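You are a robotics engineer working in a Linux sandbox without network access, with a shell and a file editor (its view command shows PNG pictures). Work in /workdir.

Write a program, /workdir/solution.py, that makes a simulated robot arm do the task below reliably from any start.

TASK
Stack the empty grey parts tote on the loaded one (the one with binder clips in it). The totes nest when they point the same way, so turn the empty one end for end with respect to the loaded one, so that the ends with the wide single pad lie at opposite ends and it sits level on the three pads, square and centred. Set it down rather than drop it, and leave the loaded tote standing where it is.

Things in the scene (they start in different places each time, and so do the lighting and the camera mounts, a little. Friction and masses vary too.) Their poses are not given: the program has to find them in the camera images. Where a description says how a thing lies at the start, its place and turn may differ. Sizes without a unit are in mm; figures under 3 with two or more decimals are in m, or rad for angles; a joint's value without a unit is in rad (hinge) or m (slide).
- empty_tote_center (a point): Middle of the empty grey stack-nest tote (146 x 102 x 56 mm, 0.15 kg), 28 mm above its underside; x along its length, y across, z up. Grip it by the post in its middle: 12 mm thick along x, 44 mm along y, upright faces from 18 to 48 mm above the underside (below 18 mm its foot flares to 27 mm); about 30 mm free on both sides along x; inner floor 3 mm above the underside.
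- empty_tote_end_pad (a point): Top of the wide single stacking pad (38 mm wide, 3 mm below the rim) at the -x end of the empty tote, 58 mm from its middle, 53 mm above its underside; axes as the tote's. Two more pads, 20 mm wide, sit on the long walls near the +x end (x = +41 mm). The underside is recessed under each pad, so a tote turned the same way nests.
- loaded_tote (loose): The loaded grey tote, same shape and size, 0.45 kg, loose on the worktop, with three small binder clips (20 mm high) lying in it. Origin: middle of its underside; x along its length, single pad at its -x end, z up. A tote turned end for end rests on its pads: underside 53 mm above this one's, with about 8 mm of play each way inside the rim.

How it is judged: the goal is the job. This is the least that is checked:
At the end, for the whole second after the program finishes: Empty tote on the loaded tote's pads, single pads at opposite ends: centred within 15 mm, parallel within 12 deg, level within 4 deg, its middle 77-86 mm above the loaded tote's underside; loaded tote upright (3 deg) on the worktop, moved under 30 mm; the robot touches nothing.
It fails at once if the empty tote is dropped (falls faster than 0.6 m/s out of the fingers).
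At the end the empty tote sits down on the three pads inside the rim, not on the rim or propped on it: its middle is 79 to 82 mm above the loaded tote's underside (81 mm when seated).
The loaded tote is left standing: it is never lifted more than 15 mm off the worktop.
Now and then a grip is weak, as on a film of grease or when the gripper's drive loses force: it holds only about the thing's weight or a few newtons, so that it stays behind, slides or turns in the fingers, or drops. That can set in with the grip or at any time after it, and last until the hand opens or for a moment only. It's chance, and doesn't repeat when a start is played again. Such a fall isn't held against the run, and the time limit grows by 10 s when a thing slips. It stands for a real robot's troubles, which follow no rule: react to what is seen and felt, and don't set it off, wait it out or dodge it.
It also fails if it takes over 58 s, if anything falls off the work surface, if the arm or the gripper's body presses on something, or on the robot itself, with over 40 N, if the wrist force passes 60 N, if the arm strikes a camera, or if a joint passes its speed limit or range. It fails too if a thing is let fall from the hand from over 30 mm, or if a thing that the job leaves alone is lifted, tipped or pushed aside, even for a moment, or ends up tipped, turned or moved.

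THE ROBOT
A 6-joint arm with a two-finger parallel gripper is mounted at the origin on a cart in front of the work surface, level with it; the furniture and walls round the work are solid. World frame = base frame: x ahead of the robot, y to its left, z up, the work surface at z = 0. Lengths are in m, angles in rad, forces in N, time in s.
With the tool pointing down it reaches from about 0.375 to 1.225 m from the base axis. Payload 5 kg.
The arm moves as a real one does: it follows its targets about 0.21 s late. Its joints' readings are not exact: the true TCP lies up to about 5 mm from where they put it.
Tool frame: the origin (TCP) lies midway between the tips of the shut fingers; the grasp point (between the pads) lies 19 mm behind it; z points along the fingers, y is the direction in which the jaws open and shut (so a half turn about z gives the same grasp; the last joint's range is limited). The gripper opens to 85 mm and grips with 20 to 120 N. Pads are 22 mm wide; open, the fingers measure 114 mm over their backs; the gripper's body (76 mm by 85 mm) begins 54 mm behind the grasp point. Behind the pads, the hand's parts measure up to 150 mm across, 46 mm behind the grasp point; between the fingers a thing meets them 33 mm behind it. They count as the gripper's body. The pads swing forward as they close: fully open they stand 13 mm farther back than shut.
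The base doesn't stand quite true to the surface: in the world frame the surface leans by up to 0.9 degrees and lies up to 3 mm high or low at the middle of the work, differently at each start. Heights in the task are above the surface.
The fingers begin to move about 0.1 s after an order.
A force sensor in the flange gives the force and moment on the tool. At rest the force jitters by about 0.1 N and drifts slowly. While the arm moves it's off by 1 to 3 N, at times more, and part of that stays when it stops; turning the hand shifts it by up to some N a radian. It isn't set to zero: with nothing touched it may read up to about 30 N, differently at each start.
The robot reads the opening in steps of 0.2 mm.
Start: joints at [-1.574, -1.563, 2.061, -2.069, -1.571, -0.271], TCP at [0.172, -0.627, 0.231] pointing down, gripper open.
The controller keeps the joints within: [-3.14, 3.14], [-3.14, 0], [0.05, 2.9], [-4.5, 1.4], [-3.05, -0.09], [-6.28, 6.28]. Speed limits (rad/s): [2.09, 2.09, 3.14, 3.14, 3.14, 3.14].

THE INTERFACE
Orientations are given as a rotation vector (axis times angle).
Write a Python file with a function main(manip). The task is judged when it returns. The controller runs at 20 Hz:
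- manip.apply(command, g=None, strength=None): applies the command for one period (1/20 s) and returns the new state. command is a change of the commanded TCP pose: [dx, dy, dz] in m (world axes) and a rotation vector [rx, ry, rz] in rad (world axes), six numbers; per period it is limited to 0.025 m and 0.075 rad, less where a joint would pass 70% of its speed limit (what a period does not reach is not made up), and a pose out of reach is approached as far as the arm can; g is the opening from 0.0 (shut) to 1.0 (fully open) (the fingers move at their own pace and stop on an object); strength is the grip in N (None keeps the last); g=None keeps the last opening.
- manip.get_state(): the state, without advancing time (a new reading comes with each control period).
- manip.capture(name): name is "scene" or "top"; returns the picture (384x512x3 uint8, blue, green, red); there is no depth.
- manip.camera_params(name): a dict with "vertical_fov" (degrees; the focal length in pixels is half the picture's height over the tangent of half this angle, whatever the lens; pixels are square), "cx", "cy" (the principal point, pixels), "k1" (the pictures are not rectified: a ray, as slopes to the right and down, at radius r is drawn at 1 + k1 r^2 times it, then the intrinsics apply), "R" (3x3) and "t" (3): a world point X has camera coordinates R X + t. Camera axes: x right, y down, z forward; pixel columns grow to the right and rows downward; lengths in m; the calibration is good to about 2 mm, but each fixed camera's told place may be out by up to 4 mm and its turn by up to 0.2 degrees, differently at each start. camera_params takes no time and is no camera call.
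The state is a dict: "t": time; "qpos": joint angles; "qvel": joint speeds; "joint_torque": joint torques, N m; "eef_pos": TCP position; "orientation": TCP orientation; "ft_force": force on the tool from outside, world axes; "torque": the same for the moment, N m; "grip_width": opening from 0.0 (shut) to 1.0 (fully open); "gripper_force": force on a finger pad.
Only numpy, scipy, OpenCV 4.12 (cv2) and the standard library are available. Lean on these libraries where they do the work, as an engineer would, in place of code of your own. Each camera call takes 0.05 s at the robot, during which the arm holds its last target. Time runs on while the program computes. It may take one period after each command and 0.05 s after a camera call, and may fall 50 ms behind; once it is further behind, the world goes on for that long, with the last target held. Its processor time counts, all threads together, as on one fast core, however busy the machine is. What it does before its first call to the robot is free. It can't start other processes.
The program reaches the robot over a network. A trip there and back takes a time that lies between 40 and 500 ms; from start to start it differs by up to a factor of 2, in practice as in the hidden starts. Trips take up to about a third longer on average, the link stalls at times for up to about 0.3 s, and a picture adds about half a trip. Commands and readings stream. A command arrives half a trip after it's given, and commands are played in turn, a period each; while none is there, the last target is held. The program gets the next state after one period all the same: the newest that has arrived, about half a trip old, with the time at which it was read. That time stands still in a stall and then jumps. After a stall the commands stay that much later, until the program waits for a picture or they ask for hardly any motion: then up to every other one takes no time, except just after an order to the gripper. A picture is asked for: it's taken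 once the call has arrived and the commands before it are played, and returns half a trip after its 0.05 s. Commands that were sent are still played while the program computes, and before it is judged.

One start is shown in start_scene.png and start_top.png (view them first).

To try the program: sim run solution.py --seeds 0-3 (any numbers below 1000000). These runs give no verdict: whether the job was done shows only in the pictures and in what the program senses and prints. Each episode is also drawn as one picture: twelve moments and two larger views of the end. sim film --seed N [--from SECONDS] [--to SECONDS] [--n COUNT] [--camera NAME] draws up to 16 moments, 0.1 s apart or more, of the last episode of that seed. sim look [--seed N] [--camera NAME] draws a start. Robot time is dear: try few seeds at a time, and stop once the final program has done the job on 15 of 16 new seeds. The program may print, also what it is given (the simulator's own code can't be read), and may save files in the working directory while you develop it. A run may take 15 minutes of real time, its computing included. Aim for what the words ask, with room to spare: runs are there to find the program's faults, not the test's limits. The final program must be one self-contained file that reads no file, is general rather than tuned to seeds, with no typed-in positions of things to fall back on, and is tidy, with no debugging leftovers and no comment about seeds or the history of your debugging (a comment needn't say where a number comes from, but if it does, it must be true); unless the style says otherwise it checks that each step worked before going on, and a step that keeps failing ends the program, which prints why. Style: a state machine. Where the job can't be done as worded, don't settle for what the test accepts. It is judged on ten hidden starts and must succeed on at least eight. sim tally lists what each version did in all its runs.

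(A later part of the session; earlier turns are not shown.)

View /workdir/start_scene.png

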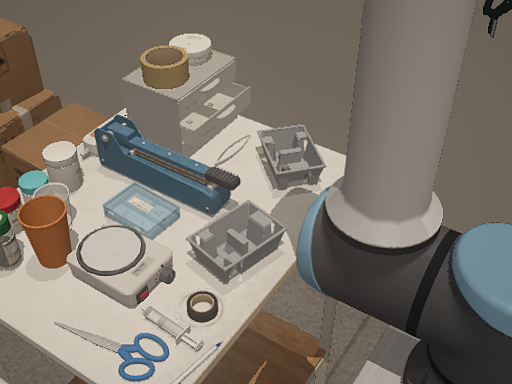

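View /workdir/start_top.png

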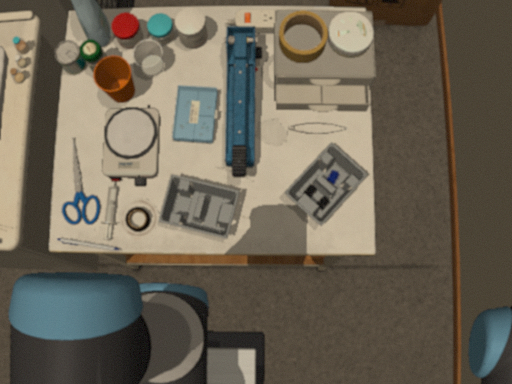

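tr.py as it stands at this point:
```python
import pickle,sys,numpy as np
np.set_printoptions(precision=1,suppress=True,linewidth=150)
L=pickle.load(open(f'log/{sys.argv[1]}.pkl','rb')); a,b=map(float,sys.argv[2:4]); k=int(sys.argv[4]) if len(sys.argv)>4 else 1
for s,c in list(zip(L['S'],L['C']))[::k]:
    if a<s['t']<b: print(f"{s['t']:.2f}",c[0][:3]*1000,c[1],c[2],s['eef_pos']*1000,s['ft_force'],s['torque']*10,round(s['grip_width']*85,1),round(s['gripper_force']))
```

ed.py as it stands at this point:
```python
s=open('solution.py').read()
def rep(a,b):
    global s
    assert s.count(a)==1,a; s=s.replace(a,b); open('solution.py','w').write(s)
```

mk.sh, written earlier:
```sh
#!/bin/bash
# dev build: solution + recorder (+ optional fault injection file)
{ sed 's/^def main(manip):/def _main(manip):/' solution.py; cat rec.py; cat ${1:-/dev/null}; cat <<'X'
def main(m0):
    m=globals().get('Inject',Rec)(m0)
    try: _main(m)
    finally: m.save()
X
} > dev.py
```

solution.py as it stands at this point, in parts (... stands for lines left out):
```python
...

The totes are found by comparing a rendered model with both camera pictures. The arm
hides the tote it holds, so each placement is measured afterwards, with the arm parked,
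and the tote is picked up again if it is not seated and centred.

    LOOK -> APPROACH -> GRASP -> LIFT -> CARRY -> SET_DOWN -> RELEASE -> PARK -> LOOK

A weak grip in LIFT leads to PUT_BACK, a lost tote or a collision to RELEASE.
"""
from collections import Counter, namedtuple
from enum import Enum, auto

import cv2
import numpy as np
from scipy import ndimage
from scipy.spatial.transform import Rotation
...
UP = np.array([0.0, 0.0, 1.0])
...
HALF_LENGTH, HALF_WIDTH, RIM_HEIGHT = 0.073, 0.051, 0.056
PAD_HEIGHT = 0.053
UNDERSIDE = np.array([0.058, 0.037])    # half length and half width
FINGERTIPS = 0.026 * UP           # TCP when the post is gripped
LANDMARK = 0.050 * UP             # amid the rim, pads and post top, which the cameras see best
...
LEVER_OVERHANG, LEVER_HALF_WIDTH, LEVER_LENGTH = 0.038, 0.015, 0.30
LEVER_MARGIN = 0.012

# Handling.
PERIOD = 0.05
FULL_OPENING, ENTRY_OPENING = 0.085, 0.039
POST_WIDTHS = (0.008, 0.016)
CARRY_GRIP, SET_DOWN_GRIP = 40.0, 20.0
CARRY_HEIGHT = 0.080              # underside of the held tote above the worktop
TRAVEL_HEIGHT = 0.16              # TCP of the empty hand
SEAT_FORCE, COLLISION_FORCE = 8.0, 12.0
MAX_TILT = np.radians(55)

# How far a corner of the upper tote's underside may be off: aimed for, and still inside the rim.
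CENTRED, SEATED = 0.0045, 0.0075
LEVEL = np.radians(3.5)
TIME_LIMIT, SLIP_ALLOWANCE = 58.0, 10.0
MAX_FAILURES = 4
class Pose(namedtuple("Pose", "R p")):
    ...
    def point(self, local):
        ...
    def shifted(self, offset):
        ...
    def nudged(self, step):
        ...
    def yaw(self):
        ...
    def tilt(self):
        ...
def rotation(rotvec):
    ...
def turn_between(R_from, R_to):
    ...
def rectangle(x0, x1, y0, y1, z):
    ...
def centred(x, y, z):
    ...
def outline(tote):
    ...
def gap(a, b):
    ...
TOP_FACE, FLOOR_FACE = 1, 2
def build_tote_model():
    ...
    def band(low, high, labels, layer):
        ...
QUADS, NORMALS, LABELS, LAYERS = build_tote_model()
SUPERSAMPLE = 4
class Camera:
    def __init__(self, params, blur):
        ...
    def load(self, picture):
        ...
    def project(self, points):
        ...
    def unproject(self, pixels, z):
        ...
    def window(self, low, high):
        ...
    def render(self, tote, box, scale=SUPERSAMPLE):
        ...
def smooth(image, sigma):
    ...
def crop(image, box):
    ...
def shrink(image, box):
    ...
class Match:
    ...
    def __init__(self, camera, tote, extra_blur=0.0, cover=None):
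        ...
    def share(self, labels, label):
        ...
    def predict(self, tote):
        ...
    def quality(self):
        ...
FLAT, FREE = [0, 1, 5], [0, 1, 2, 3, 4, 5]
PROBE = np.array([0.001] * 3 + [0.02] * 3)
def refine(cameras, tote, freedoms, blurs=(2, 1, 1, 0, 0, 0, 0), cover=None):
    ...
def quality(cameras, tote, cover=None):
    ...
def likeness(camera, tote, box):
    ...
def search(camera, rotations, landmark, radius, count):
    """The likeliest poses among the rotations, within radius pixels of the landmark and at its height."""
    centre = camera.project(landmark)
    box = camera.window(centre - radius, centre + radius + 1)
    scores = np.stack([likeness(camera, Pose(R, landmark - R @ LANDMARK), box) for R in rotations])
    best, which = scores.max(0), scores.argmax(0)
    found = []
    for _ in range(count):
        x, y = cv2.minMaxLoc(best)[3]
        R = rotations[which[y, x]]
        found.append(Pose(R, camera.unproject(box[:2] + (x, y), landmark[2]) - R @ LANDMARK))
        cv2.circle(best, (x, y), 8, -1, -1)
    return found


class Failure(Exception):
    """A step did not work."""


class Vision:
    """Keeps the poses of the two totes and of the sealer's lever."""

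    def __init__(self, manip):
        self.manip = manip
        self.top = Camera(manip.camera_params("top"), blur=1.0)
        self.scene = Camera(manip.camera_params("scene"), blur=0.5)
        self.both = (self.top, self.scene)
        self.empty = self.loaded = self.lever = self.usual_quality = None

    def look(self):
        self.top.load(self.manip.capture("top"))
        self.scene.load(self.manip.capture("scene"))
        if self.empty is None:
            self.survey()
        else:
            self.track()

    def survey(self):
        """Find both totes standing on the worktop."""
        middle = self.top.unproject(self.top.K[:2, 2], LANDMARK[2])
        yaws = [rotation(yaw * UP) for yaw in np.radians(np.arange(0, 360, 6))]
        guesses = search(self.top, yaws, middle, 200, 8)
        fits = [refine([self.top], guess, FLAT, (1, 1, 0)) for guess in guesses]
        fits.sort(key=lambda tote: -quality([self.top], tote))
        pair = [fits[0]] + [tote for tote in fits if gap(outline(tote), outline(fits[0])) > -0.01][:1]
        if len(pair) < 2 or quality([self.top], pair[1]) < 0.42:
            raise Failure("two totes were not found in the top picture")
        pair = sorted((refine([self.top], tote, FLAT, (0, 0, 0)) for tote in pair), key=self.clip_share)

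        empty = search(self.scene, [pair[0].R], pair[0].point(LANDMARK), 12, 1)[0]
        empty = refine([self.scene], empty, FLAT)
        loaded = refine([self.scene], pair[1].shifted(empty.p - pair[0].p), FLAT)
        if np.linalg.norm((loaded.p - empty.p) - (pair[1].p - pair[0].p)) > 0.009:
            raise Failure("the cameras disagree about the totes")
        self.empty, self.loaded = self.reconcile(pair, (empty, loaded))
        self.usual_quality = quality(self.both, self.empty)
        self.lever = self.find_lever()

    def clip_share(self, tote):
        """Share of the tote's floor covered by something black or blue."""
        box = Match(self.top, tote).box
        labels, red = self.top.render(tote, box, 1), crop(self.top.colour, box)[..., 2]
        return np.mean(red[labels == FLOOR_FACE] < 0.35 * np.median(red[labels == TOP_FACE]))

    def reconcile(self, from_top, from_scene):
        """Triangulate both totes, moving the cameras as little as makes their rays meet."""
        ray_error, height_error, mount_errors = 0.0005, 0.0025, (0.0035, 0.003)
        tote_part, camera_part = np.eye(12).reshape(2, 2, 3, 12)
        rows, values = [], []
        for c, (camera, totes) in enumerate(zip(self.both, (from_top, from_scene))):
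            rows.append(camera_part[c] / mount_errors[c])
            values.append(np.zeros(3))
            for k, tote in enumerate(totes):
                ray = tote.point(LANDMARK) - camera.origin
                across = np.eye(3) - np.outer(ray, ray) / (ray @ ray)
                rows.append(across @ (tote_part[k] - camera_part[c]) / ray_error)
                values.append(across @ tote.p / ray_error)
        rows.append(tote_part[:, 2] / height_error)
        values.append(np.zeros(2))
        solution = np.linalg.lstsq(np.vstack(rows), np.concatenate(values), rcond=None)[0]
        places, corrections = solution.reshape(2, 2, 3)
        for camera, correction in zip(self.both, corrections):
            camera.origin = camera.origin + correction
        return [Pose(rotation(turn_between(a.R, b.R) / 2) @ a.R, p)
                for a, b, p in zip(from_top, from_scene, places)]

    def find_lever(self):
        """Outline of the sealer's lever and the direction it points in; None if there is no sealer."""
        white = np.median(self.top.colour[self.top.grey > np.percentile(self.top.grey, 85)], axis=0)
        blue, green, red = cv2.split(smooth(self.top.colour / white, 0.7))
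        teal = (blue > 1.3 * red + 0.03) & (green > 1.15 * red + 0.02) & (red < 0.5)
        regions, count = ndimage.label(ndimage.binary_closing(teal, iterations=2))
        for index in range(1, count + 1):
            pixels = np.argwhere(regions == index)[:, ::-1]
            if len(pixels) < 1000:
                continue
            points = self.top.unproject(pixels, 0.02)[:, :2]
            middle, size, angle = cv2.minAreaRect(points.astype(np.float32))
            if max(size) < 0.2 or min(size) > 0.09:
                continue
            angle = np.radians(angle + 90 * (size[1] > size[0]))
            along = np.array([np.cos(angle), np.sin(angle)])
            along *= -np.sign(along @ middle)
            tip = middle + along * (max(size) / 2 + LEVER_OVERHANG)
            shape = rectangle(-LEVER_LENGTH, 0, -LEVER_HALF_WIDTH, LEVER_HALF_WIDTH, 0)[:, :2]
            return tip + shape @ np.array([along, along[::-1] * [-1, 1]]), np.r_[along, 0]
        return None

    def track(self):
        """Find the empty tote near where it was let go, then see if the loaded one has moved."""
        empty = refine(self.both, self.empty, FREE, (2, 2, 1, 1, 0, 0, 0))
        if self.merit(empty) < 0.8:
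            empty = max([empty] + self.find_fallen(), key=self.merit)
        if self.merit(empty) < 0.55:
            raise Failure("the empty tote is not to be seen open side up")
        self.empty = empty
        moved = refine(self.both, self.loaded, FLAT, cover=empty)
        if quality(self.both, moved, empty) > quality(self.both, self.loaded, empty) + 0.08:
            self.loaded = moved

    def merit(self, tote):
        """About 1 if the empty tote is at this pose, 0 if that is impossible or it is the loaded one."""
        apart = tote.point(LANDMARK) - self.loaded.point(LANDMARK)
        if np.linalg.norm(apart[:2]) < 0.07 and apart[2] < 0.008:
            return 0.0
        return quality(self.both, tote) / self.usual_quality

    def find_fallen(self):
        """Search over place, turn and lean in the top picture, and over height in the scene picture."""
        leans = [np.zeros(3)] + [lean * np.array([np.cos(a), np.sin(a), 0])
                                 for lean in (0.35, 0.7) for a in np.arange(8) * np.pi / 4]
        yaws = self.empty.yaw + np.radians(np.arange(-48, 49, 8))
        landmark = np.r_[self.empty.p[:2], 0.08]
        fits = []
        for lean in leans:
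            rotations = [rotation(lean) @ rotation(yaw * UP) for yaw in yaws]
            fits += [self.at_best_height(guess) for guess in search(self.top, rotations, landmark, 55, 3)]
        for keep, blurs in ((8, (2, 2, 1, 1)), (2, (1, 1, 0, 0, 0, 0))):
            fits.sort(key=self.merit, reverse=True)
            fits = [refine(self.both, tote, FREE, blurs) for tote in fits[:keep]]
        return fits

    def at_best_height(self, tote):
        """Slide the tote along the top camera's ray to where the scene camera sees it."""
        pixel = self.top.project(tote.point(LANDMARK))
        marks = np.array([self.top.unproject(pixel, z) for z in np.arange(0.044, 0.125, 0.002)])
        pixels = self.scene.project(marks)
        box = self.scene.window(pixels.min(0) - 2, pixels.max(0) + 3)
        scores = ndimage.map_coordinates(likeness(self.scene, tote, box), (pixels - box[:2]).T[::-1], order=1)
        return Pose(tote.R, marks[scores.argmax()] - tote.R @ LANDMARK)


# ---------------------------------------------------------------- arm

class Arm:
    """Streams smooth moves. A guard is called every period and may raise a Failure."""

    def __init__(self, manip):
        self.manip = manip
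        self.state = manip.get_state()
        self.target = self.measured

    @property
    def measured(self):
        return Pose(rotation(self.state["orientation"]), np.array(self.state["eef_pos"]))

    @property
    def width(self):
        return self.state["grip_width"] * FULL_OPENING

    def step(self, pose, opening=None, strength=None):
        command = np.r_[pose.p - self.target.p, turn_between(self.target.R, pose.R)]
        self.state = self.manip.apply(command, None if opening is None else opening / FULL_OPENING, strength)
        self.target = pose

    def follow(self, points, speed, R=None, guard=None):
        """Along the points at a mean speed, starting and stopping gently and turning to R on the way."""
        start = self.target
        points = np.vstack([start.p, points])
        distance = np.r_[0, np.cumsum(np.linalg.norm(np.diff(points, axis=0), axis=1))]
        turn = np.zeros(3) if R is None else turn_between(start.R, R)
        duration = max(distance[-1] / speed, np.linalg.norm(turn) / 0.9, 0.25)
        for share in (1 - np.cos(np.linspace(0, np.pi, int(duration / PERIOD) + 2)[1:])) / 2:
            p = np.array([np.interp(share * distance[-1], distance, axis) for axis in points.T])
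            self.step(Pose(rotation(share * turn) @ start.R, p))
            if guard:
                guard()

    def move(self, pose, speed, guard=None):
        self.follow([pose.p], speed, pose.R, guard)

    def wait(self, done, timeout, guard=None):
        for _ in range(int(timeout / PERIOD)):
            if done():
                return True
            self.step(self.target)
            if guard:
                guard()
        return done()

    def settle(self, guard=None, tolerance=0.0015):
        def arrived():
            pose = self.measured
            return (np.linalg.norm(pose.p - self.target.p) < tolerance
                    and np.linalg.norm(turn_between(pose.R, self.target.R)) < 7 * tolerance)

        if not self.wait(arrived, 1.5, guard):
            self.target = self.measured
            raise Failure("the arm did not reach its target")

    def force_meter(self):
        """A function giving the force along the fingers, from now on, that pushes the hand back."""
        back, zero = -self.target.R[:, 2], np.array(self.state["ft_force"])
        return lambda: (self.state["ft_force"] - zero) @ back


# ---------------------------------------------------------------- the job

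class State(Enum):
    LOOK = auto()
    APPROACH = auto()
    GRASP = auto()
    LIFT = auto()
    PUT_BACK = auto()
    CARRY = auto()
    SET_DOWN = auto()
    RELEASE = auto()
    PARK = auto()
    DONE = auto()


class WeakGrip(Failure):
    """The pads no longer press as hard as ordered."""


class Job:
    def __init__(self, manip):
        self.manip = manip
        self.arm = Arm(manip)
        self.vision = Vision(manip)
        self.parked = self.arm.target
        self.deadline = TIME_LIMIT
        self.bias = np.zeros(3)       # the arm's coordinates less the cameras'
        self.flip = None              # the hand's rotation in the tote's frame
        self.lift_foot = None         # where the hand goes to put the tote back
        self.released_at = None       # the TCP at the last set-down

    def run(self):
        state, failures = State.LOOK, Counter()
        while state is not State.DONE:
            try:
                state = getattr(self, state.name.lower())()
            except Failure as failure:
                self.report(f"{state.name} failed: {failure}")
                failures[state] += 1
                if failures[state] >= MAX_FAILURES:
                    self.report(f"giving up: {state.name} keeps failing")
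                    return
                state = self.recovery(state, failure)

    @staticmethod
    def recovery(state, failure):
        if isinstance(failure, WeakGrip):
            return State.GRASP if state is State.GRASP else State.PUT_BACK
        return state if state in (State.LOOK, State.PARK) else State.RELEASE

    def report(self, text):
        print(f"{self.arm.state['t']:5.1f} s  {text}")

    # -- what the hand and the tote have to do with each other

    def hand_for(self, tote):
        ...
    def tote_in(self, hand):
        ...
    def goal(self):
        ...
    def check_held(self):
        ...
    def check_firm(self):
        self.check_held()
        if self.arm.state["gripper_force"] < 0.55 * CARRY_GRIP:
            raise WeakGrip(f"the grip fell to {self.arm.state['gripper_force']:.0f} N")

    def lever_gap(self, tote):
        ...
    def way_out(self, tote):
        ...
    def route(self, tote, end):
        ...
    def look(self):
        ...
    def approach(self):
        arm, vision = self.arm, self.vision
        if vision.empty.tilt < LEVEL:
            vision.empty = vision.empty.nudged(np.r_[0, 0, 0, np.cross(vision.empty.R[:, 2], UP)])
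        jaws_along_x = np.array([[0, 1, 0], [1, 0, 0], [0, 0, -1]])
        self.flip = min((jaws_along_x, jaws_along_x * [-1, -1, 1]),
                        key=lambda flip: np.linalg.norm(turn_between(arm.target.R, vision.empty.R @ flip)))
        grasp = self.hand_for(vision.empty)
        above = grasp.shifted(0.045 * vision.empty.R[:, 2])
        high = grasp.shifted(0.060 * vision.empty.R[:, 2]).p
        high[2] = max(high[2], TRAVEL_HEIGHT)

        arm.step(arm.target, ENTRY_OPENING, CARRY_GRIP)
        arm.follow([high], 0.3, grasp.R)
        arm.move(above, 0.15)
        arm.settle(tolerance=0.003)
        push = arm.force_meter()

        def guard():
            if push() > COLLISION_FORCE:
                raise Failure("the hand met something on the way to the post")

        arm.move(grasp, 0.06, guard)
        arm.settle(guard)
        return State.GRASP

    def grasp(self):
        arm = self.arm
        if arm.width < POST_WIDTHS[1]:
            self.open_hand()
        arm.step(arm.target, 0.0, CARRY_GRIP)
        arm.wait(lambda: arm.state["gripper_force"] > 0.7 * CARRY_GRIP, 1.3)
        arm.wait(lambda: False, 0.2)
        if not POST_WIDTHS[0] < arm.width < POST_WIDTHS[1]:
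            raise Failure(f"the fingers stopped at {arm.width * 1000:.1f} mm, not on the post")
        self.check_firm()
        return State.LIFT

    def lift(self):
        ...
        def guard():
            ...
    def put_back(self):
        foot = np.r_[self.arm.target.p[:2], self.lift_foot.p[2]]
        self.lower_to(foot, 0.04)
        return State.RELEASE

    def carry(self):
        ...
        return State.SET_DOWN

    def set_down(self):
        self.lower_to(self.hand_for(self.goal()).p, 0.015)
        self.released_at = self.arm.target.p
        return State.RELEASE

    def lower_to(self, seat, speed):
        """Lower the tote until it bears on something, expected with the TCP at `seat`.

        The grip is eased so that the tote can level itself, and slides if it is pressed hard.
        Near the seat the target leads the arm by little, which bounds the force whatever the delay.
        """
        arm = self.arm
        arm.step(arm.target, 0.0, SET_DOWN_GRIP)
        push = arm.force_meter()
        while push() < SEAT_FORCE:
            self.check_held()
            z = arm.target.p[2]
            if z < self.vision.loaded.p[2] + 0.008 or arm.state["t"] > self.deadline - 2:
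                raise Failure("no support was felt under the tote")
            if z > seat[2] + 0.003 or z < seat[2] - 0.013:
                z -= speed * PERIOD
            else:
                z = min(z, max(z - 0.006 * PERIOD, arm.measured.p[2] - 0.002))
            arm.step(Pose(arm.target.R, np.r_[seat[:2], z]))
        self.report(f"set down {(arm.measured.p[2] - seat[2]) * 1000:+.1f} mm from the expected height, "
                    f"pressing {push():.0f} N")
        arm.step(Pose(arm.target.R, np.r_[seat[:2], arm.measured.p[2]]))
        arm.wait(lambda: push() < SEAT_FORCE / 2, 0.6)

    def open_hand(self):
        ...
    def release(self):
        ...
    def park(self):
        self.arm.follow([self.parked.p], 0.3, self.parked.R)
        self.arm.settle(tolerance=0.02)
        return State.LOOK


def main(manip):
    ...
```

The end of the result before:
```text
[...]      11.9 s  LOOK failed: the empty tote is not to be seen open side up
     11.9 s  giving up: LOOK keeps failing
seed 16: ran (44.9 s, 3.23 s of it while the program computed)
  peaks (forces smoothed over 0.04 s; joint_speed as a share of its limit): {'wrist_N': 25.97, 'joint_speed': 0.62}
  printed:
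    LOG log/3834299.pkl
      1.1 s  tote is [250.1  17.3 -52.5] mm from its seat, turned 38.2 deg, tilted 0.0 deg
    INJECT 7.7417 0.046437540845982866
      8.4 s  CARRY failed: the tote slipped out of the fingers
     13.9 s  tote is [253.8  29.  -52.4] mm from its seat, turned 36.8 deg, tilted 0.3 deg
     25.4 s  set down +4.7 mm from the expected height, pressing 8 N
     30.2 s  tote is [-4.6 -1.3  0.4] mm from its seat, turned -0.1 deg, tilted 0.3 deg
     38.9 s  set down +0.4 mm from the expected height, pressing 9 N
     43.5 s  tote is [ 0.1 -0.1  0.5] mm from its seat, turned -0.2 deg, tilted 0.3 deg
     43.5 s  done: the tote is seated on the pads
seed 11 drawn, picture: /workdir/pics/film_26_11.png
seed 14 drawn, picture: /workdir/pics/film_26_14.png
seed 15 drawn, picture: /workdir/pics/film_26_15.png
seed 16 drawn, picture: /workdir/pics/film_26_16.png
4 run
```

```bash
cd /workdir; OMP_NUM_THREADS=1 python3 rp.py 778594 3247241 3672232 10 11; python3 tr.py 778594 23 34 4;  python3 - <<'E'
import pickle
L=pickle.load(open('log/778594.pkl','rb')); print([s['qpos'].round(2) for s in L['S'][::60]])
E
```

View /workdir/a.png

```text
778594 0 0.58 [437.4  -63.56  -0.98] 56 t0.0 q0.74,0.68| [ 487.73 -291.37    0.33] 64 t0.0 q0.65,0.77|
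778594 1 2.3 [ 402.66 -214.1    -0.48] 62 t0.3 q0.73,0.51| [ 489.5  -292.31    0.33] 57 t0.0 q0.65,0.80|
3247241 0 0.63 [435.97 -49.06  -0.03] 168 t0.0 q0.81,0.80| [ 456.13 -252.39    0.27] -107 t0.0 q0.71,0.83|
3247241 1 2.45 [ 429.89 -206.8    56.04] 165 t0.2 q0.80,0.82| [ 456.13 -252.39    0.27] -107 t0.0 q0.80,0.47|
3247241 2 0.33 [ 456.16 -250.38   53.4 ] 73 t0.6 q0.75,0.83| [ 456.13 -252.39    0.27] -107 t0.0 q0.92,0.74|
3672232 0 0.64 [443.45 -56.02   1.51] 62 t0.0 q0.83,0.78| [ 497.16 -302.44   -2.06] -14 t0.0 q0.73,0.77|
FAIL the empty tote is not to be seen open side up
3672232 1 2.04 [ 478.96 -251.05   78.43] 62 t0.0 q0.04,0.00| [ 497.16 -302.44   -2.06] -14 t0.0 q0.82,0.55|
FAIL the empty tote is not to be seen open side up
3672232 2 2.05 [ 478.96 -251.05   78.43] 62 t0.0 q0.04,0.00| [ 497.16 -302.44   -2.06] -14 t0.0 q0.82,0.55|
FAIL the empty tote is not to be seen open side up
3672232 3 2.03 [ 478.96 -251.05   78.43] 62 t0.0 q0.04,0.00| [ 497.16 -302.44   -2.06] -14 t0.0 q0.82,0.55|
10 0 0.61 [462.99 -29.54  -0.18] 126 t0.0 q0.81,0.71| [ 439.66 -222.27    0.9 ] 64 t0.0 q0.69,0.72|
10 1 2.37 [381.   -96.24   2.46] 128 t4.0 q0.86,0.71| [ 439.66 -222.27    0.9 ] 64 t0.0 q0.69,0.71|
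10 2 0.33 [ 441.53 -226.23   54.18] -116 t0.6 q0.80,0.84| [ 439.66 -222.27    0.9 ] 64 t0.0 q0.98,0.61|
11 0 0.62 [438.   -89.34   0.55] 107 t0.0 q0.83,0.79| [ 492.06 -281.28   -0.48] 56 t0.0 q0.71,0.80|
11 1 2.15 [ 471.72 -247.5    54.81] 109 t7.6 q0.83,0.87| [ 492.06 -281.28   -0.48] 56 t0.0 q0.80,0.67|
11 2 0.32 [ 493.42 -286.07   52.07] -124 t0.5 q0.80,0.89| [ 492.06 -281.28   -0.48] 56 t0.0 q0.57,0.73|
11 3 0.33 [ 491.88 -280.99   52.16] -124 t0.5 q0.81,0.89| [ 492.06 -281.28   -0.48] 56 t0.0 q0.97,0.74|
23.18 [0. 0. 0.] None None [ 489.4 -292.2  106.2] [-3.7  6.7 -5.9] [-0.5  0.4  0.8] 10.9 41
23.38 [0. 0. 0.] None None [ 489.4 -292.2  106.2] [-3.2  8.2 -6.5] [-0.8  0.3  0.9] 10.9 41
23.57 [0. 0. 0.] None None [ 489.4 -292.2  106.2] [-3.3  8.3 -6.4] [-0.8  0.1  0.7] 10.9 41
23.77 [0. 0. 0.] None None [ 489.4 -292.2  106.2] [-5.1  8.9 -5.9] [-1.  -0.   0.6] 10.9 41
23.98 [0. 0. 0.] None None [ 489.4 -292.2  106.2] [-4.2  9.1 -5.9] [-0.9 -0.2  0.4] 10.9 41
24.18 [0. 0. 0.] None None [ 489.4 -292.2  106.2] [-6.  10.1 -6.1] [-0.8 -0.4  0.2] 10.9 41
24.38 [0. 0. 0.] None None [ 489.4 -292.2  106.2] [-5.7 10.4 -6.5] [-0.8 -0.5 -0.1] 10.9 41
24.57 [0. 0. 0.] None None [ 489.4 -292.2  106.2] [-6.8  9.1 -6.2] [-0.7 -0.6 -0.3] 10.9 41
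24.77 [0. 0. 0.] None None [ 489.4 -292.2  106.2] [-7.5  9.4 -5.3] [-0.6 -0.7 -0.4] 11.5 16
24.98 [0. 0. 0.] None None [ 489.4 -292.2  106.2] [-7.9  9.6 -5.9] [-0.6 -0.7 -0.6] 10.8 45
25.18 [0. 0. 0.] None None [ 489.4 -292.2  106.2] [-7.1  8.1 -6.5] [-0.5 -0.7 -0.6] 10.8 45
25.38 [0. 0. 0.] None None [ 489.4 -292.2  106.2] [-8.1  8.3 -6.5] [-0.5 -0.7 -0.6] 10.8 45
25.57 [ 0.   0.  -0.8] None None [ 489.4 -292.2  106.2] [-7.8  8.5 -5.9] [-0.5 -0.7 -0.7] 10.8 45
25.77 [ 0.   0.  -0.8] None None [ 489.4 -292.2  106.1] [-7.7  8.5 -5.5] [-0.5 -0.8 -0.7] 10.8 45
25.96 [ 0.   0.  -0.8] None None [ 489.4 -292.2  104.5] [-7.5  8.7 -5.5] [-0.5 -0.6 -0.6] 10.8 45
26.18 [ 0.   0.  -0.8] None None [ 489.4 -292.2  101.5] [-8.1  8.9 -5.1] [-0.4 -0.7 -0.7] 10.8 45
26.38 [ 0.   0.  -0.8] None None [ 489.4 -292.2   98.6] [-8.   8.3 -5.8] [-0.5 -0.7 -0.7] 10.8 45
26.57 [ 0.   0.  -0.8] None None [ 489.4 -292.2   95.6] [-7.7  8.9 -6.2] [-0.5 -0.8 -0.7] 10.8 45
26.77 [ 0.   0.  -0.8] None None [ 489.4 -292.2   92.6] [-7.1  9.3 -6. ] [-0.5 -0.8 -0.7] 10.8 45
26.98 [ 0.   0.  -0.8] None None [ 489.4 -292.2   89.6] [-7.3  9.  -6.2] [-0.5 -0.7 -0.8] 10.8 45
27.18 [0. 0. 0.] None None [ 489.4 -292.2   86.6] [-6.9  8.9 -5.9] [-0.5 -0.7 -0.8] 10.8 45
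27.38 [0.  0.  2.2] None None [ 489.8 -292.7   84.3] [-11.8  12.6  18.3] [12.6 16.  -0.7] 10.8 49
27.57 [0. 0. 0.] None None [ 490.5 -293.4   84.1] [-13.   14.8  28.9] [18.9 18.3 -1. ] 10.8 50
27.77 [0. 0. 0.] None None [ 490.1 -293.    84.5] [-8.3  9.8  5.3] [ 2.8  3.5 -0.8] 10.8 47
27.98 [0. 0. 0.] 0.4588235294117647 None [ 489.8 -292.6   84.7] [-6.9  8.5 -0.8] [-1.6 -1.4 -0.7] 10.8 46
28.18 [0. 0. 0.] None None [ 489.7 -292.6   84.8] [-6.5  8.3 -1.4] [-2.2 -2.1 -0.8] 10.8 46
28.38 [0. 0. 0.] None None [ 489.5 -292.3   84.5] [-7.6  9.2 -4.2] [-0.5 -0.7 -0.7] 26.3 0
28.57 [0.  0.  3.2] None None [ 489.5 -292.3   84.5] [-7.5  9.4 -4.2] [-0.5 -0.6 -0.8] 39.0 0
28.77 [0.  0.  8.8] None None [ 489.5 -292.3   84.5] [-7.7  9.1 -4.4] [-0.5 -0.7 -0.8] 39.0 0
28.98 [0.  0.  6.8] None None [ 489.4 -292.2   89.6] [-7.5  8.4 -5.2] [-0.4 -0.6 -0.6] 39.0 0
29.17 [-0.3 -0.3  0.1] None None [ 489.6 -292.4  111.9] [-7.8 10.2 -5.7] [-0.5 -0.8 -0.7] 39.0 0
29.38 [-2.4 -2.5  0.5] None None [ 489.8 -292.7  143. ] [-7.1  8.8 -4.7] [-0.5 -0.7 -0.6] 39.0 0
29.57 [-4.4 -4.6  1. ] None None [ 489.1 -293.2  157.1] [-6.9  9.3 -4.8] [-0.2 -1.1 -0.8] 39.0 0
29.77 [-6.1 -6.5  1.4] None None [ 483.4 -298.8  160.9] [-7.1  9.9 -4.8] [-0.  -1.2 -0.8] 39.0 0
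29.98 [-7.6 -8.   1.7] None None [ 470.4 -312.6  164.2] [-7.2  9.4 -3.1] [-0.  -1.1 -0.9] 39.0 0
30.18 [-8.6 -9.   1.9] None None [ 450.  -334.3  168.9] [-8.   9.7 -4.9] [-0.  -1.1 -0.9] 39.0 0
30.38 [-9.1 -9.6  2.1] None None [ 423.3 -362.8  174.9] [-7.9  8.5 -5.1] [ 0.1 -1.  -1.2] 39.0 0
30.57 [-9.2 -9.7  2.1] None None [ 391.6 -396.5  182.1] [-8.3  8.6 -5. ] [ 0.1 -0.9 -1.2] 39.0 0
30.77 [-8.8 -9.2  2. ] None None [ 358.2 -431.9  189.7] [-9.4  5.7 -5.1] [ 0.2 -0.7 -1.2] 39.0 0
30.98 [-7.9 -8.3  1.8] None None [ 320.3 -471.9  198.2] [-8.7  5.6 -4.6] [ 0.1 -0.5 -1.1] 39.0 0
31.18 [-6.5 -6.9  1.5] None None [ 284.5 -509.7  206.3] [-8.8  5.6 -4. ] [ 0.1 -0.3 -1. ] 39.0 0
31.38 [-4.8 -5.1  1.1] None None [ 251.  -544.7  213.8] [-7.4  5.2 -4.7] [ 0.  -0.1 -0.8] 39.0 0
31.57 [-2.9 -3.1  0.7] None None [ 221.9 -575.1  220.3] [-8.5  4.1 -4.9] [-0.   1.1 -0.7] 39.0 0
31.77 [-0.8 -0.8  0.2] None None [ 215.7 -598.   225.6] [-7.8  3.7 -4.9] [-0.1  0.8 -0.6] 39.0 0
31.98 [0. 0. 0.] None None [ 231.2 -611.7  229.2] [-5.9  4.1 -4. ] [ 0.1 -1.2 -0.4] 39.0 0
32.17 [0. 0. 0.] None None [ 242.  -617.8  230.9] [-6.8  3.7 -4.7] [ 0.3 -1.7 -0.5] 39.0 0
32.37 [0. 0. 0.] None None [ 244.7 -619.3  231.3] [-6.8  3.5 -4.5] [ 0.4 -1.3 -0.5] 39.0 0
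32.58 [0. 0. 0.] None None [ 245.3 -619.5  231.4] [-7.   3.6 -4.7] [ 0.4 -1.2 -0.5] 39.0 0
32.77 [0. 0. 0.] None None [ 245.3 -619.6  231.4] [-6.8  3.8 -4.5] [ 0.4 -1.2 -0.5] 39.0 0
32.98 [0. 0. 0.] None None [ 245.3 -619.6  231.4] [-6.9  4.  -4.4] [ 0.4 -1.2 -0.4] 39.0 0
33.17 [0. 0. 0.] None None [ 245.3 -619.6  231.4] [-7.   4.  -4.3] [ 0.5 -1.2 -0.5] 39.0 0
33.38 [-4.9 -0.5 -0. ] None None [ 245.3 -619.6  231.4] [-7.1  4.1 -4.7] [ 0.5 -1.1 -0.5] 39.0 0
33.58 [-13.4  -1.3  -0. ] None None [ 245.3 -619.6  231.4] [-6.8  4.  -4.5] [ 0.5 -1.2 -0.5] 39.0 0
33.77 [0. 0. 0.] None None [ 245.1 -619.2  231.4] [-7.2  4.  -4.7] [ 0.4 -1.2 -0.5] 39.0 0
33.98 [0. 0. 0.] None None [ 244.4 -617.6  231.4] [-6.6  3.8 -4. ] [ 0.4 -1.2 -0.5] 39.0 0
[array([-1.57, -1.56,  2.06, -2.07, -1.57, -0.27]), array([-0.55, -1.76,  2.55, -2.37, -1.57,  0.05]), array([-0.55, -1.67,  2.59, -2.49, -1.57,  0.05]), array([-0.85, -1.61,  2.29, -2.25, -1.57, -0.25]), array([-1.24, -1.81,  2.36, -2.12, -1.57, -0.43]), array([-0.88, -1.59,  2.58, -2.56, -1.57, -0.39]), array([-0.85, -1.55,  2.32, -2.34, -1.57, -0.38]), array([-0.85, -1.55,  2.32, -2.34, -1.57, -3.37]), array([-0.85, -1.51,  2.34, -2.39, -1.57, -3.42]), array([-1.36, -1.65,  2.2 , -2.12, -1.57, -5.5 ]), array([-1.43, -1.53,  2.03, -2.06, -1.63, -6.28]), array([-1.43, -1.53,  2.03, -2.06, -1.63, -6.28])]
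```

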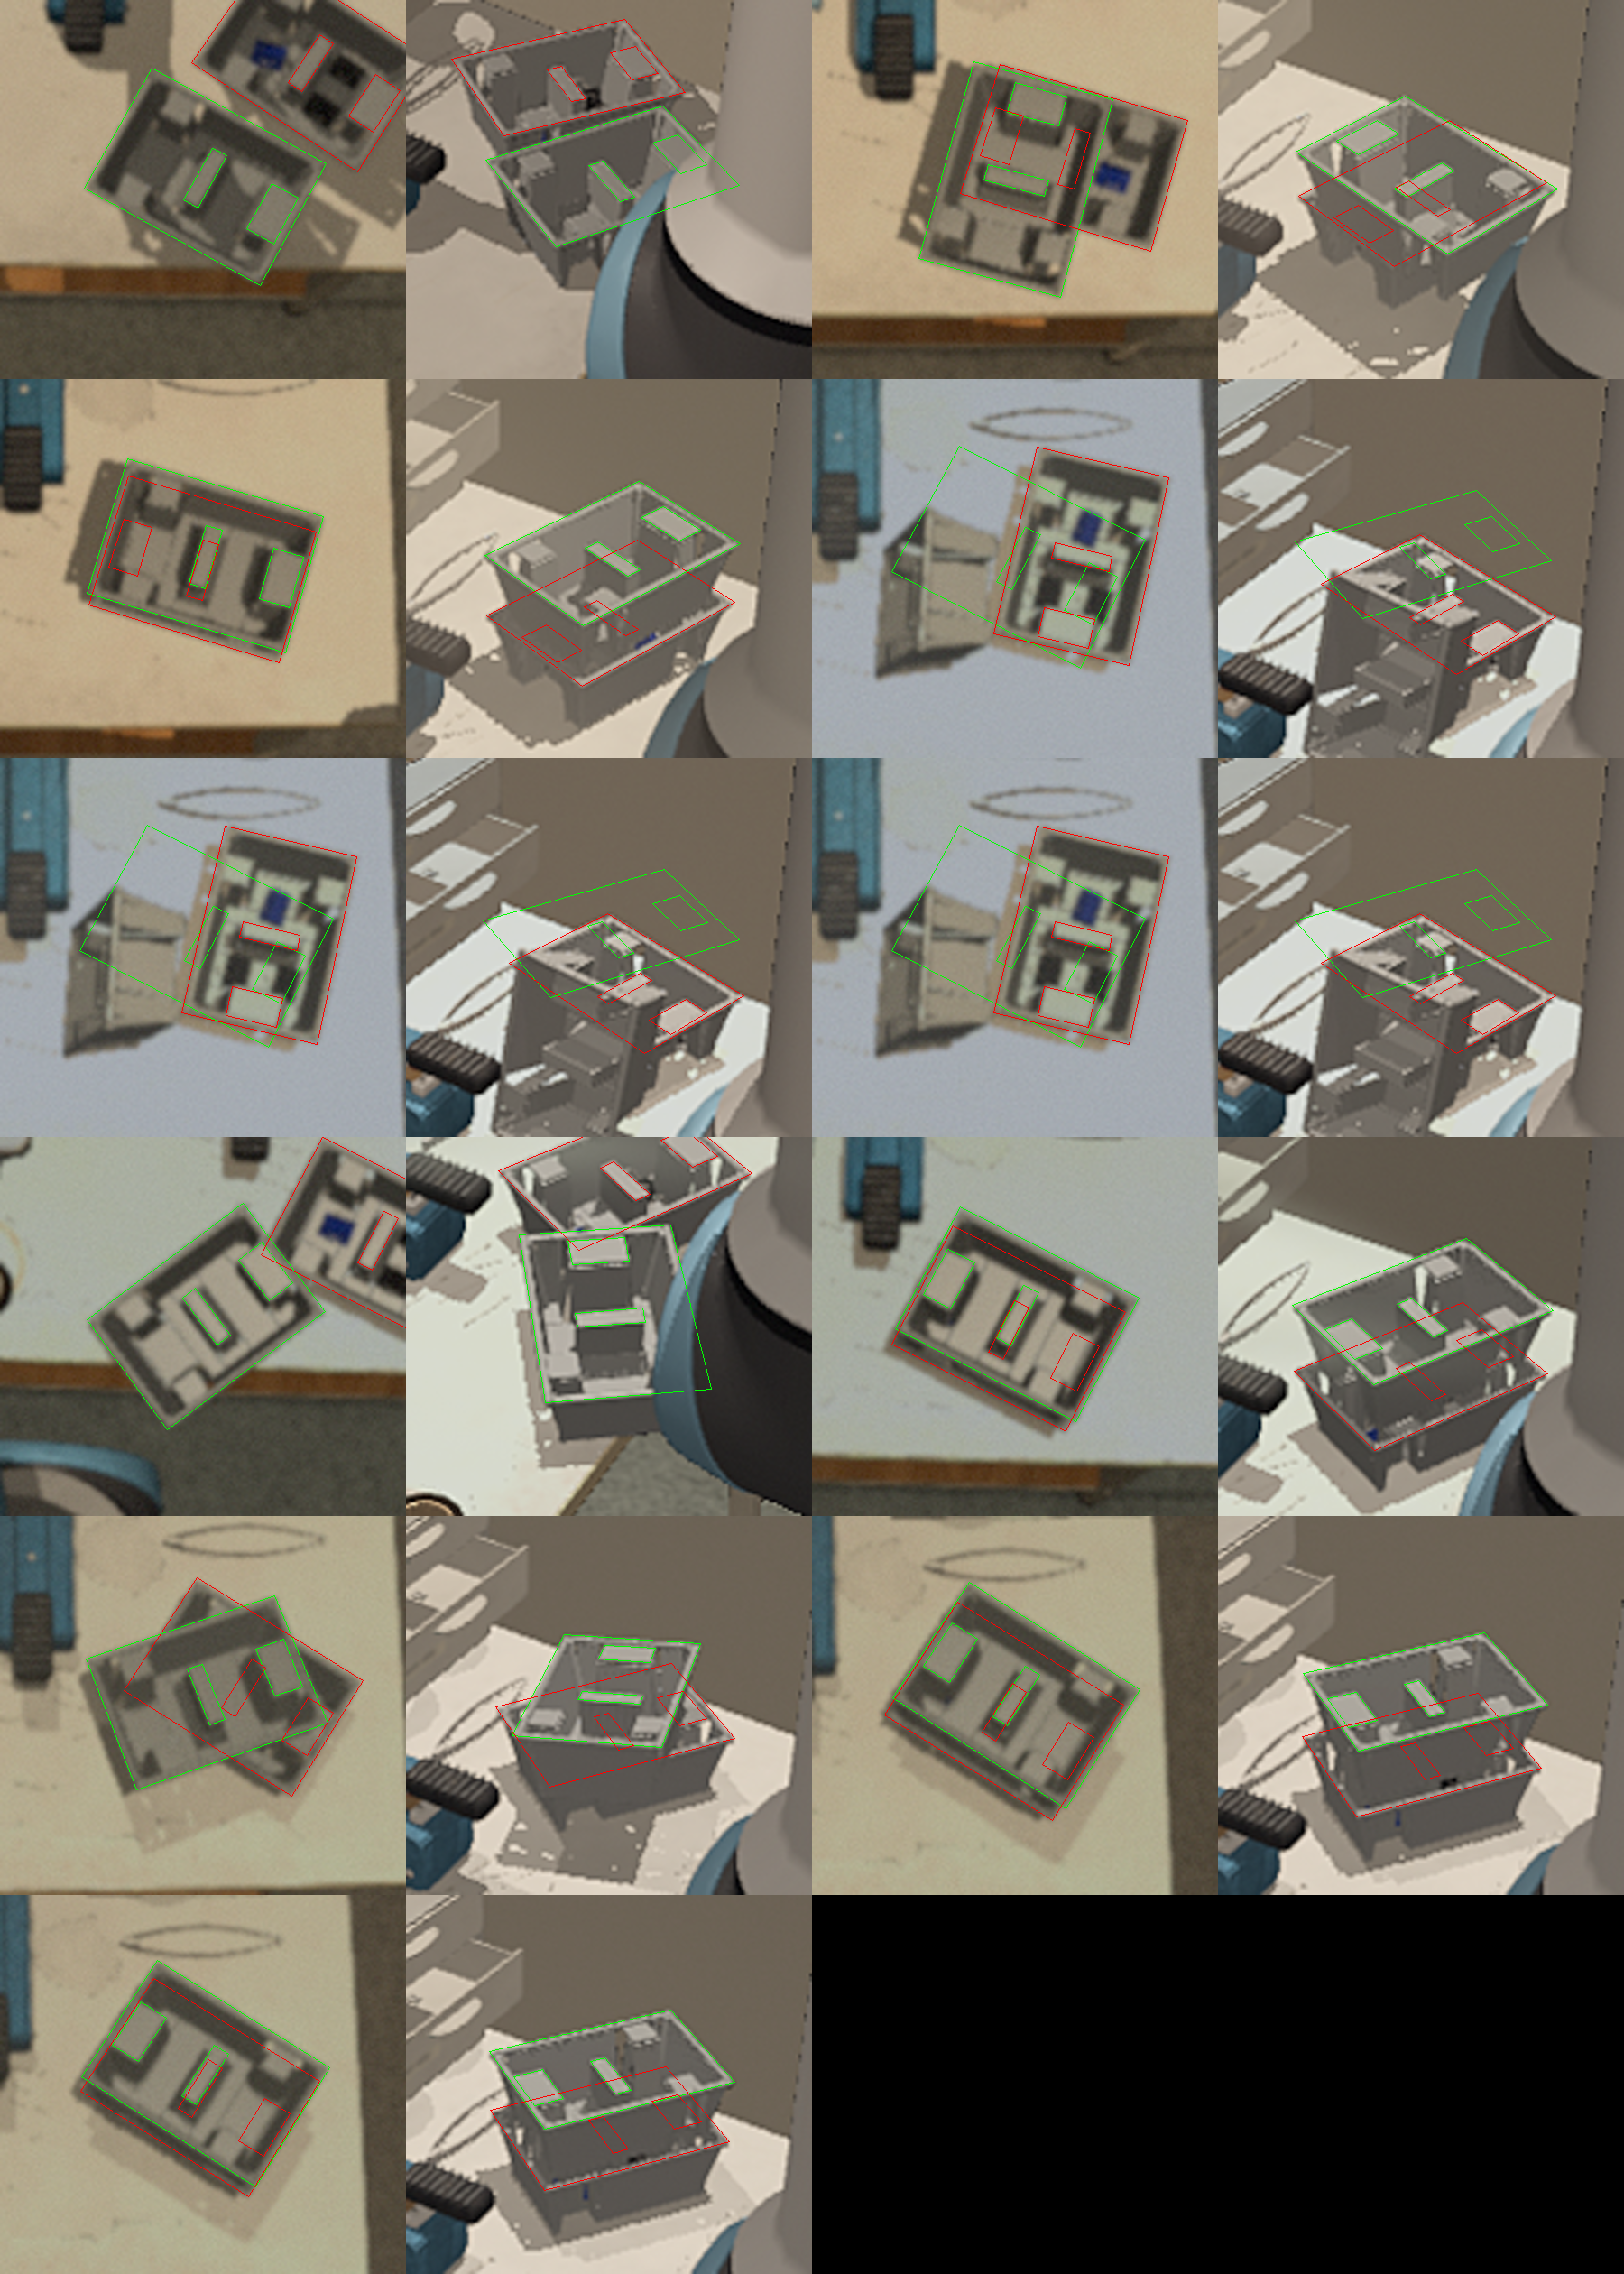

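```bash
cd /workdir; python3 - <<'E'
from ed import rep
import ed
rep("CARRY_GRIP, SET_DOWN_GRIP = 40.0, 20.0","GRIP = 30.0")
rep("arm.step(arm.target, ENTRY_OPENING, CARRY_GRIP)","arm.step(arm.target, ENTRY_OPENING, GRIP)")
rep('''        arm.step(arm.target, 0.0, CARRY_GRIP)
        arm.wait(lambda: arm.state["gripper_force"] > 0.7 * CARRY_GRIP, 1.3)
        arm.wait(lambda: False, 0.2)
''','''        arm.step(arm.target, 0.0)
        arm.wait(lambda: arm.state["gripper_force"] > GRIP / 3, 1.5)
        arm.pause(0.2)
''')
rep("< 0.55 * CARRY_GRIP:","< 0.65 * GRIP:")
rep('''    def wait(self, done''','''    def pause(self, seconds):
        for _ in range(round(seconds / PERIOD)):
            self.step(self.target)

    def wait(self, done''')
rep('''    @staticmethod
    def recovery(state, failure):
        if isinstance(failure, WeakGrip):
            return State.GRASP if state is State.GRASP else State.PUT_BACK
        return state if state in (State.LOOK, State.PARK) else State.RELEASE
''','''    def recovery(self, state, failure):
        """The state to go on with. A tote that is still held aloft is never simply let go."""
        held = self.arm.width > POST_WIDTHS[0]
        if state is State.LIFT and held:
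            return State.PUT_BACK
        if state in (State.LOOK, State.PARK) or isinstance(failure, WeakGrip) or (state is State.CARRY and held):
            return state
        return State.RELEASE
''')
rep('''        print(f"{self.arm.state['t']:5.1f} s  {text}")''','''        print(f"{self.manip.get_state()['t']:5.1f} s  {text}")''')
rep('''                raise Failure("the hand met something''','''                arm.move(arm.measured, 0.25)
                raise Failure("the hand met something''')
rep('''        foot = np.r_[self.arm.target.p[:2], self.lift_foot.p[2]]
        self.lower_to(foot, 0.04)
''','''        arm = self.arm
        place, floor = arm.target.p[:2], self.lift_foot.p[2]
        arm.follow([np.r_[place, min(arm.measured.p[2], floor + 0.022)]], 0.08, guard=self.check_held)
        arm.settle(self.check_held, tolerance=0.003)
        self.lower_to(np.r_[place, floor])
''')
rep("self.lower_to(self.hand_for(self.goal()).p, 0.015)","self.lower_to(self.hand_for(self.goal()).p)")
a=ed.s.index("    def lower_to("); b=ed.s.index('        self.report(f"set down')
rep(ed.s[a:b],'''    def lower_to(self, seat):
        """Lower the tote until it bears on something, expected with the TCP at `seat`.

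        The tote may have slid in the fingers, so contact can come at any height. The target
        leads the last reading by only a little, which bounds the force whatever the delay.
        """
        arm = self.arm
        push = arm.force_meter()
        while push() < SEAT_FORCE:
            self.check_held()
            z = arm.target.p[2]
            if z < self.vision.loaded.p[2] + 0.008 or arm.state["t"] > self.deadline - 2:
                raise Failure("no support was felt under the tote")
            lead = 0.002 if abs(z - seat[2]) < 0.002 else 0.004
            z = np.clip(arm.measured.p[2] - lead, z - 3 * lead * PERIOD, z)
            arm.step(Pose(arm.target.R, np.r_[seat[:2], z]))
''')
rep('''        self.arm.follow([self.parked.p], 0.3, self.parked.R)
        self.arm.settle(tolerance=0.02)
''','''        """Clear the cameras' view, with the hand upright and the wrist turned back towards mid-range."""
        arm = self.arm
        unwind = np.clip(arm.state["qpos"][5], -1.5, 1.5)
        upright = rotation(arm.target.yaw * UP - self.parked.yaw * UP) @ self.parked.R
        arm.follow([self.parked.p], 0.3, rotation(unwind * UP) @ upright)
        arm.settle(tolerance=0.02)
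''')
rep("rotation(arm.target.yaw * UP - self.parked.yaw * UP)","rotation((arm.target.yaw - self.parked.yaw) * UP)")
rep("A weak grip in LIFT leads to PUT_BACK, a lost tote or a collision to RELEASE.","A weak grip or a snag in LIFT leads to PUT_BACK; a lost tote leads on to RELEASE and a new LOOK.")
E
cat > inj.py <<'E'
class Inject(Rec):
    """fake weak reading in the first lift, or a drop with the tote partly over the other"""
    def __init__(s,m):
        super().__init__(m); s.n=None; s.done=False
        s.r=np.random.default_rng(int(abs(m.camera_params('top')['t'][0])*1e6)); s.job=None; s.d=s.r.uniform(.045,.10); s.weak=s.r.random()<.3
    def apply(s,c,g=None,strength=None):
        st=s.m.get_state(); held=st['gripper_force']>20
        if s.weak:
            r=dict(super().apply(c,g,strength))
            if held and r['eef_pos'][2]>.05 and not s.done: r['gripper_force']=14.; s.n=1
            if s.n and r['grip_width']>.3: s.done=True
            return r
        if s.n is None and held and st['eef_pos'][2]>.09 and np.linalg.norm(JOB.arm.target.p[:2]-JOB.vision.loaded.p[:2])<s.d: s.n=0; print('INJECT',st['t'],s.d)
        if s.n is not None:
            s.n+=1
            if s.n==1: g=.19
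            if s.n==6: g=0.
        return super().apply(c,g,strength)
def _main(m):
    global JOB
    JOB=Job(m); JOB.run()
E
./mk.sh inj.py; sim run dev.py --seeds 11,17-21
```

```text
seed 11: stopped at 58.00 s: out of time (58.0 s, 6.54 s of it while the program computed)
  peaks (forces smoothed over 0.04 s; joint_speed as a share of its limit): {'wrist_N': 10.19, 'joint_speed': 0.44}
  printed:
    LOG log/3766283.pkl
      1.3 s  tote is [-182.  -146.   -54.3] mm from its seat, turned 171.9 deg, tilted 0.0 deg
    INJECT 9.1083 0.07622145999997207
      9.8 s  CARRY failed: the tote slipped out of the fingers
     14.8 s  tote is [  0.2  -5.1 -34. ] mm from its seat, turned 176.8 deg, tilted 17.3 deg
     19.4 s  GRASP failed: the fingers stopped at 0.0 mm, not on the post
     24.9 s  tote is [  4.    0.4 -36.4] mm from its seat, turned -177.3 deg, tilted 14.6 deg
     42.7 s  set down -30.2 mm from the expected height, pressing 9 N
     49.7 s  tote is [  3.4  -1.9 -34.1] mm from its seat, turned -1.2 deg, tilted 17.9 deg
     54.4 s  GRASP failed: the fingers stopped at 0.2 mm, not on the post
seed 17: ran (35.57 s, 1.14 s of it while the program computed)
  peaks (forces smoothed over 0.04 s; joint_speed as a share of its limit): {'wrist_N': 33.34, 'joint_speed': 0.43}
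  printed:
    LOG log/5704685.pkl
      1.0 s  tote is [-208.8   60.2  -51.3] mm from its seat, turned -51.6 deg, tilted 0.0 deg
      7.5 s  LIFT failed: the grip fell to 14 N
     11.5 s  set down -0.0 mm from the expected height, pressing 9 N
     16.9 s  tote is [-227.5   45.5  -51.4] mm from its seat, turned -51.7 deg, tilted 0.8 deg
     29.8 s  set down -0.5 mm from the expected height, pressing 9 N
     34.2 s  tote is [ 3.6 -2.1 -1.2] mm from its seat, turned -0.2 deg, tilted 0.5 deg
     34.2 s  done: the tote is seated on the pads
seed 18: ran (44.57 s, 3.18 s of it while the program computed)
  peaks (forces smoothed over 0.04 s; joint_speed as a share of its limit): {'wrist_N': 25.76, 'joint_speed': 0.66}
  printed:
    LOG log/6020370.pkl
      1.0 s  tote is [208.   54.6 -52.9] mm from its seat, turned 72.9 deg, tilted 0.0 deg
      6.8 s  LIFT failed: the grip fell to 19 N
      9.3 s  set down -7.7 mm from the expected height, pressing 9 N
     14.5 s  tote is [208.3  61.4 -53. ] mm from its seat, turned 72.6 deg, tilted 0.7 deg
    INJECT 22.5917 0.06663493903192277
     23.2 s  CARRY failed: the tote slipped out of the fingers
     28.2 s  tote is [39.4 27.9  2.4] mm from its seat, turned 62.3 deg, tilted 1.1 deg
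     38.8 s  set down +0.0 mm from the expected height, pressing 11 N
     43.2 s  tote is [-1.  -1.3 -0.2] mm from its seat, turned -0.2 deg, tilted 0.9 deg
     43.2 s  done: the tote is seated on the pads
seed 19: ran (45.01 s, 5.07 s of it while the program computed)
  peaks (forces smoothed over 0.04 s; joint_speed as a share of its limit): {'wrist_N': 37.22, 'joint_speed': 0.63}
  printed:
    LOG log/5623453.pkl
      1.0 s  tote is [255.4  17.8 -52.1] mm from its seat, turned 61.5 deg, tilted 0.0 deg
    INJECT 9.2333 0.04804934182776582
      9.8 s  CARRY failed: the tote slipped out of the fingers
     14.7 s  tote is [37.7  3.6  1.8] mm from its seat, turned 61.8 deg, tilted 9.0 deg
     19.0 s  LIFT failed: the grip fell to 6 N
     22.4 s  set down -24.7 mm from the expected height, pressing 12 N
     28.5 s  tote is [36.7 -0.7  1.7] mm from its seat, turned 62.0 deg, tilted 8.9 deg
     39.2 s  set down -0.6 mm from the expected height, pressing 11 N
     43.6 s  tote is [-0.8 -0.4 -0.3] mm from its seat, turned -0.2 deg, tilted 0.6 deg
     43.6 s  done: the tote is seated on the pads
seed 20: ran (51.3 s, 1.52 s of it while the program computed)
  peaks (forces smoothed over 0.04 s; joint_speed as a share of its limit): {'wrist_N': 36.37, 'joint_speed': 0.63}
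  printed:
    LOG log/6386129.pkl
      1.1 s  tote is [227.2 -30.1 -54.8] mm from its seat, turned 139.6 deg, tilted 0.0 deg
      7.5 s  LIFT failed: the grip fell to 14 N
     11.4 s  set down -0.2 mm from the expected height, pressing 10 N
     16.7 s  tote is [230.7 -16.7 -54.4] mm from its seat, turned 139.6 deg, tilted 0.8 deg
     30.6 s  set down +3.6 mm from the expected height, pressing 8 N
     35.2 s  tote is [-8.2 -2.   2.4] mm from its seat, turned 0.2 deg, tilted 2.5 deg
     45.4 s  set down -6.8 mm from the expected height, pressing 8 N
     49.9 s  tote is [0.6 0.4 0.9] mm from its seat, turned 0.3 deg, tilted 1.6 deg
     49.9 s  done: the tote is seated on the pads
seed 21: ran (55.38 s, 3.25 s of it while the program computed)
  peaks (forces smoothed over 0.04 s; joint_speed as a share of its limit): {'wrist_N': 21.63, 'joint_speed': 0.44}
  printed:
    LOG log/3746862.pkl
      1.1 s  tote is [-179.5  -90.8  -52.7] mm from its seat, turned -158.2 deg, tilted 0.0 deg
    INJECT 9.275 0.05925924819139158
      9.9 s  CARRY failed: the tote slipped out of the fingers
     14.5 s  tote is [-35.2 -47.    4. ] mm from its seat, turned -158.9 deg, tilted 1.0 deg
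     19.2 s  LIFT failed: the grip fell to 19 N
     20.0 s  set down +1.5 mm from the expected height, pressing 11 N
     24.1 s  tote is [-33.3 -44.2   3.9] mm from its seat, turned -159.1 deg, tilted 1.2 deg
     35.8 s  set down +2.1 mm from the expected height, pressing 8 N
     40.3 s  tote is [-0.4  8.   1.4] mm from its seat, turned -0.4 deg, tilted 3.9 deg
     49.6 s  set down +0.4 mm from the expected height, pressing 8 N
     54.0 s  tote is [0.6 1.  0.1] mm from its seat, turned -0.2 deg, tilted 0.5 deg
     54.0 s  done: the tote is seated on the pads
seed 11 drawn, picture: /workdir/pics/film_32_11.png
seed 17 drawn, picture: /workdir/pics/film_32_17.png
seed 18 drawn, picture: /workdir/pics/film_32_18.png
seed 19 drawn, picture: /workdir/pics/film_32_19.png
seed 20 drawn, picture: /workdir/pics/film_32_20.png
seed 21 drawn, picture: /workdir/pics/film_32_21.png
6 run
```

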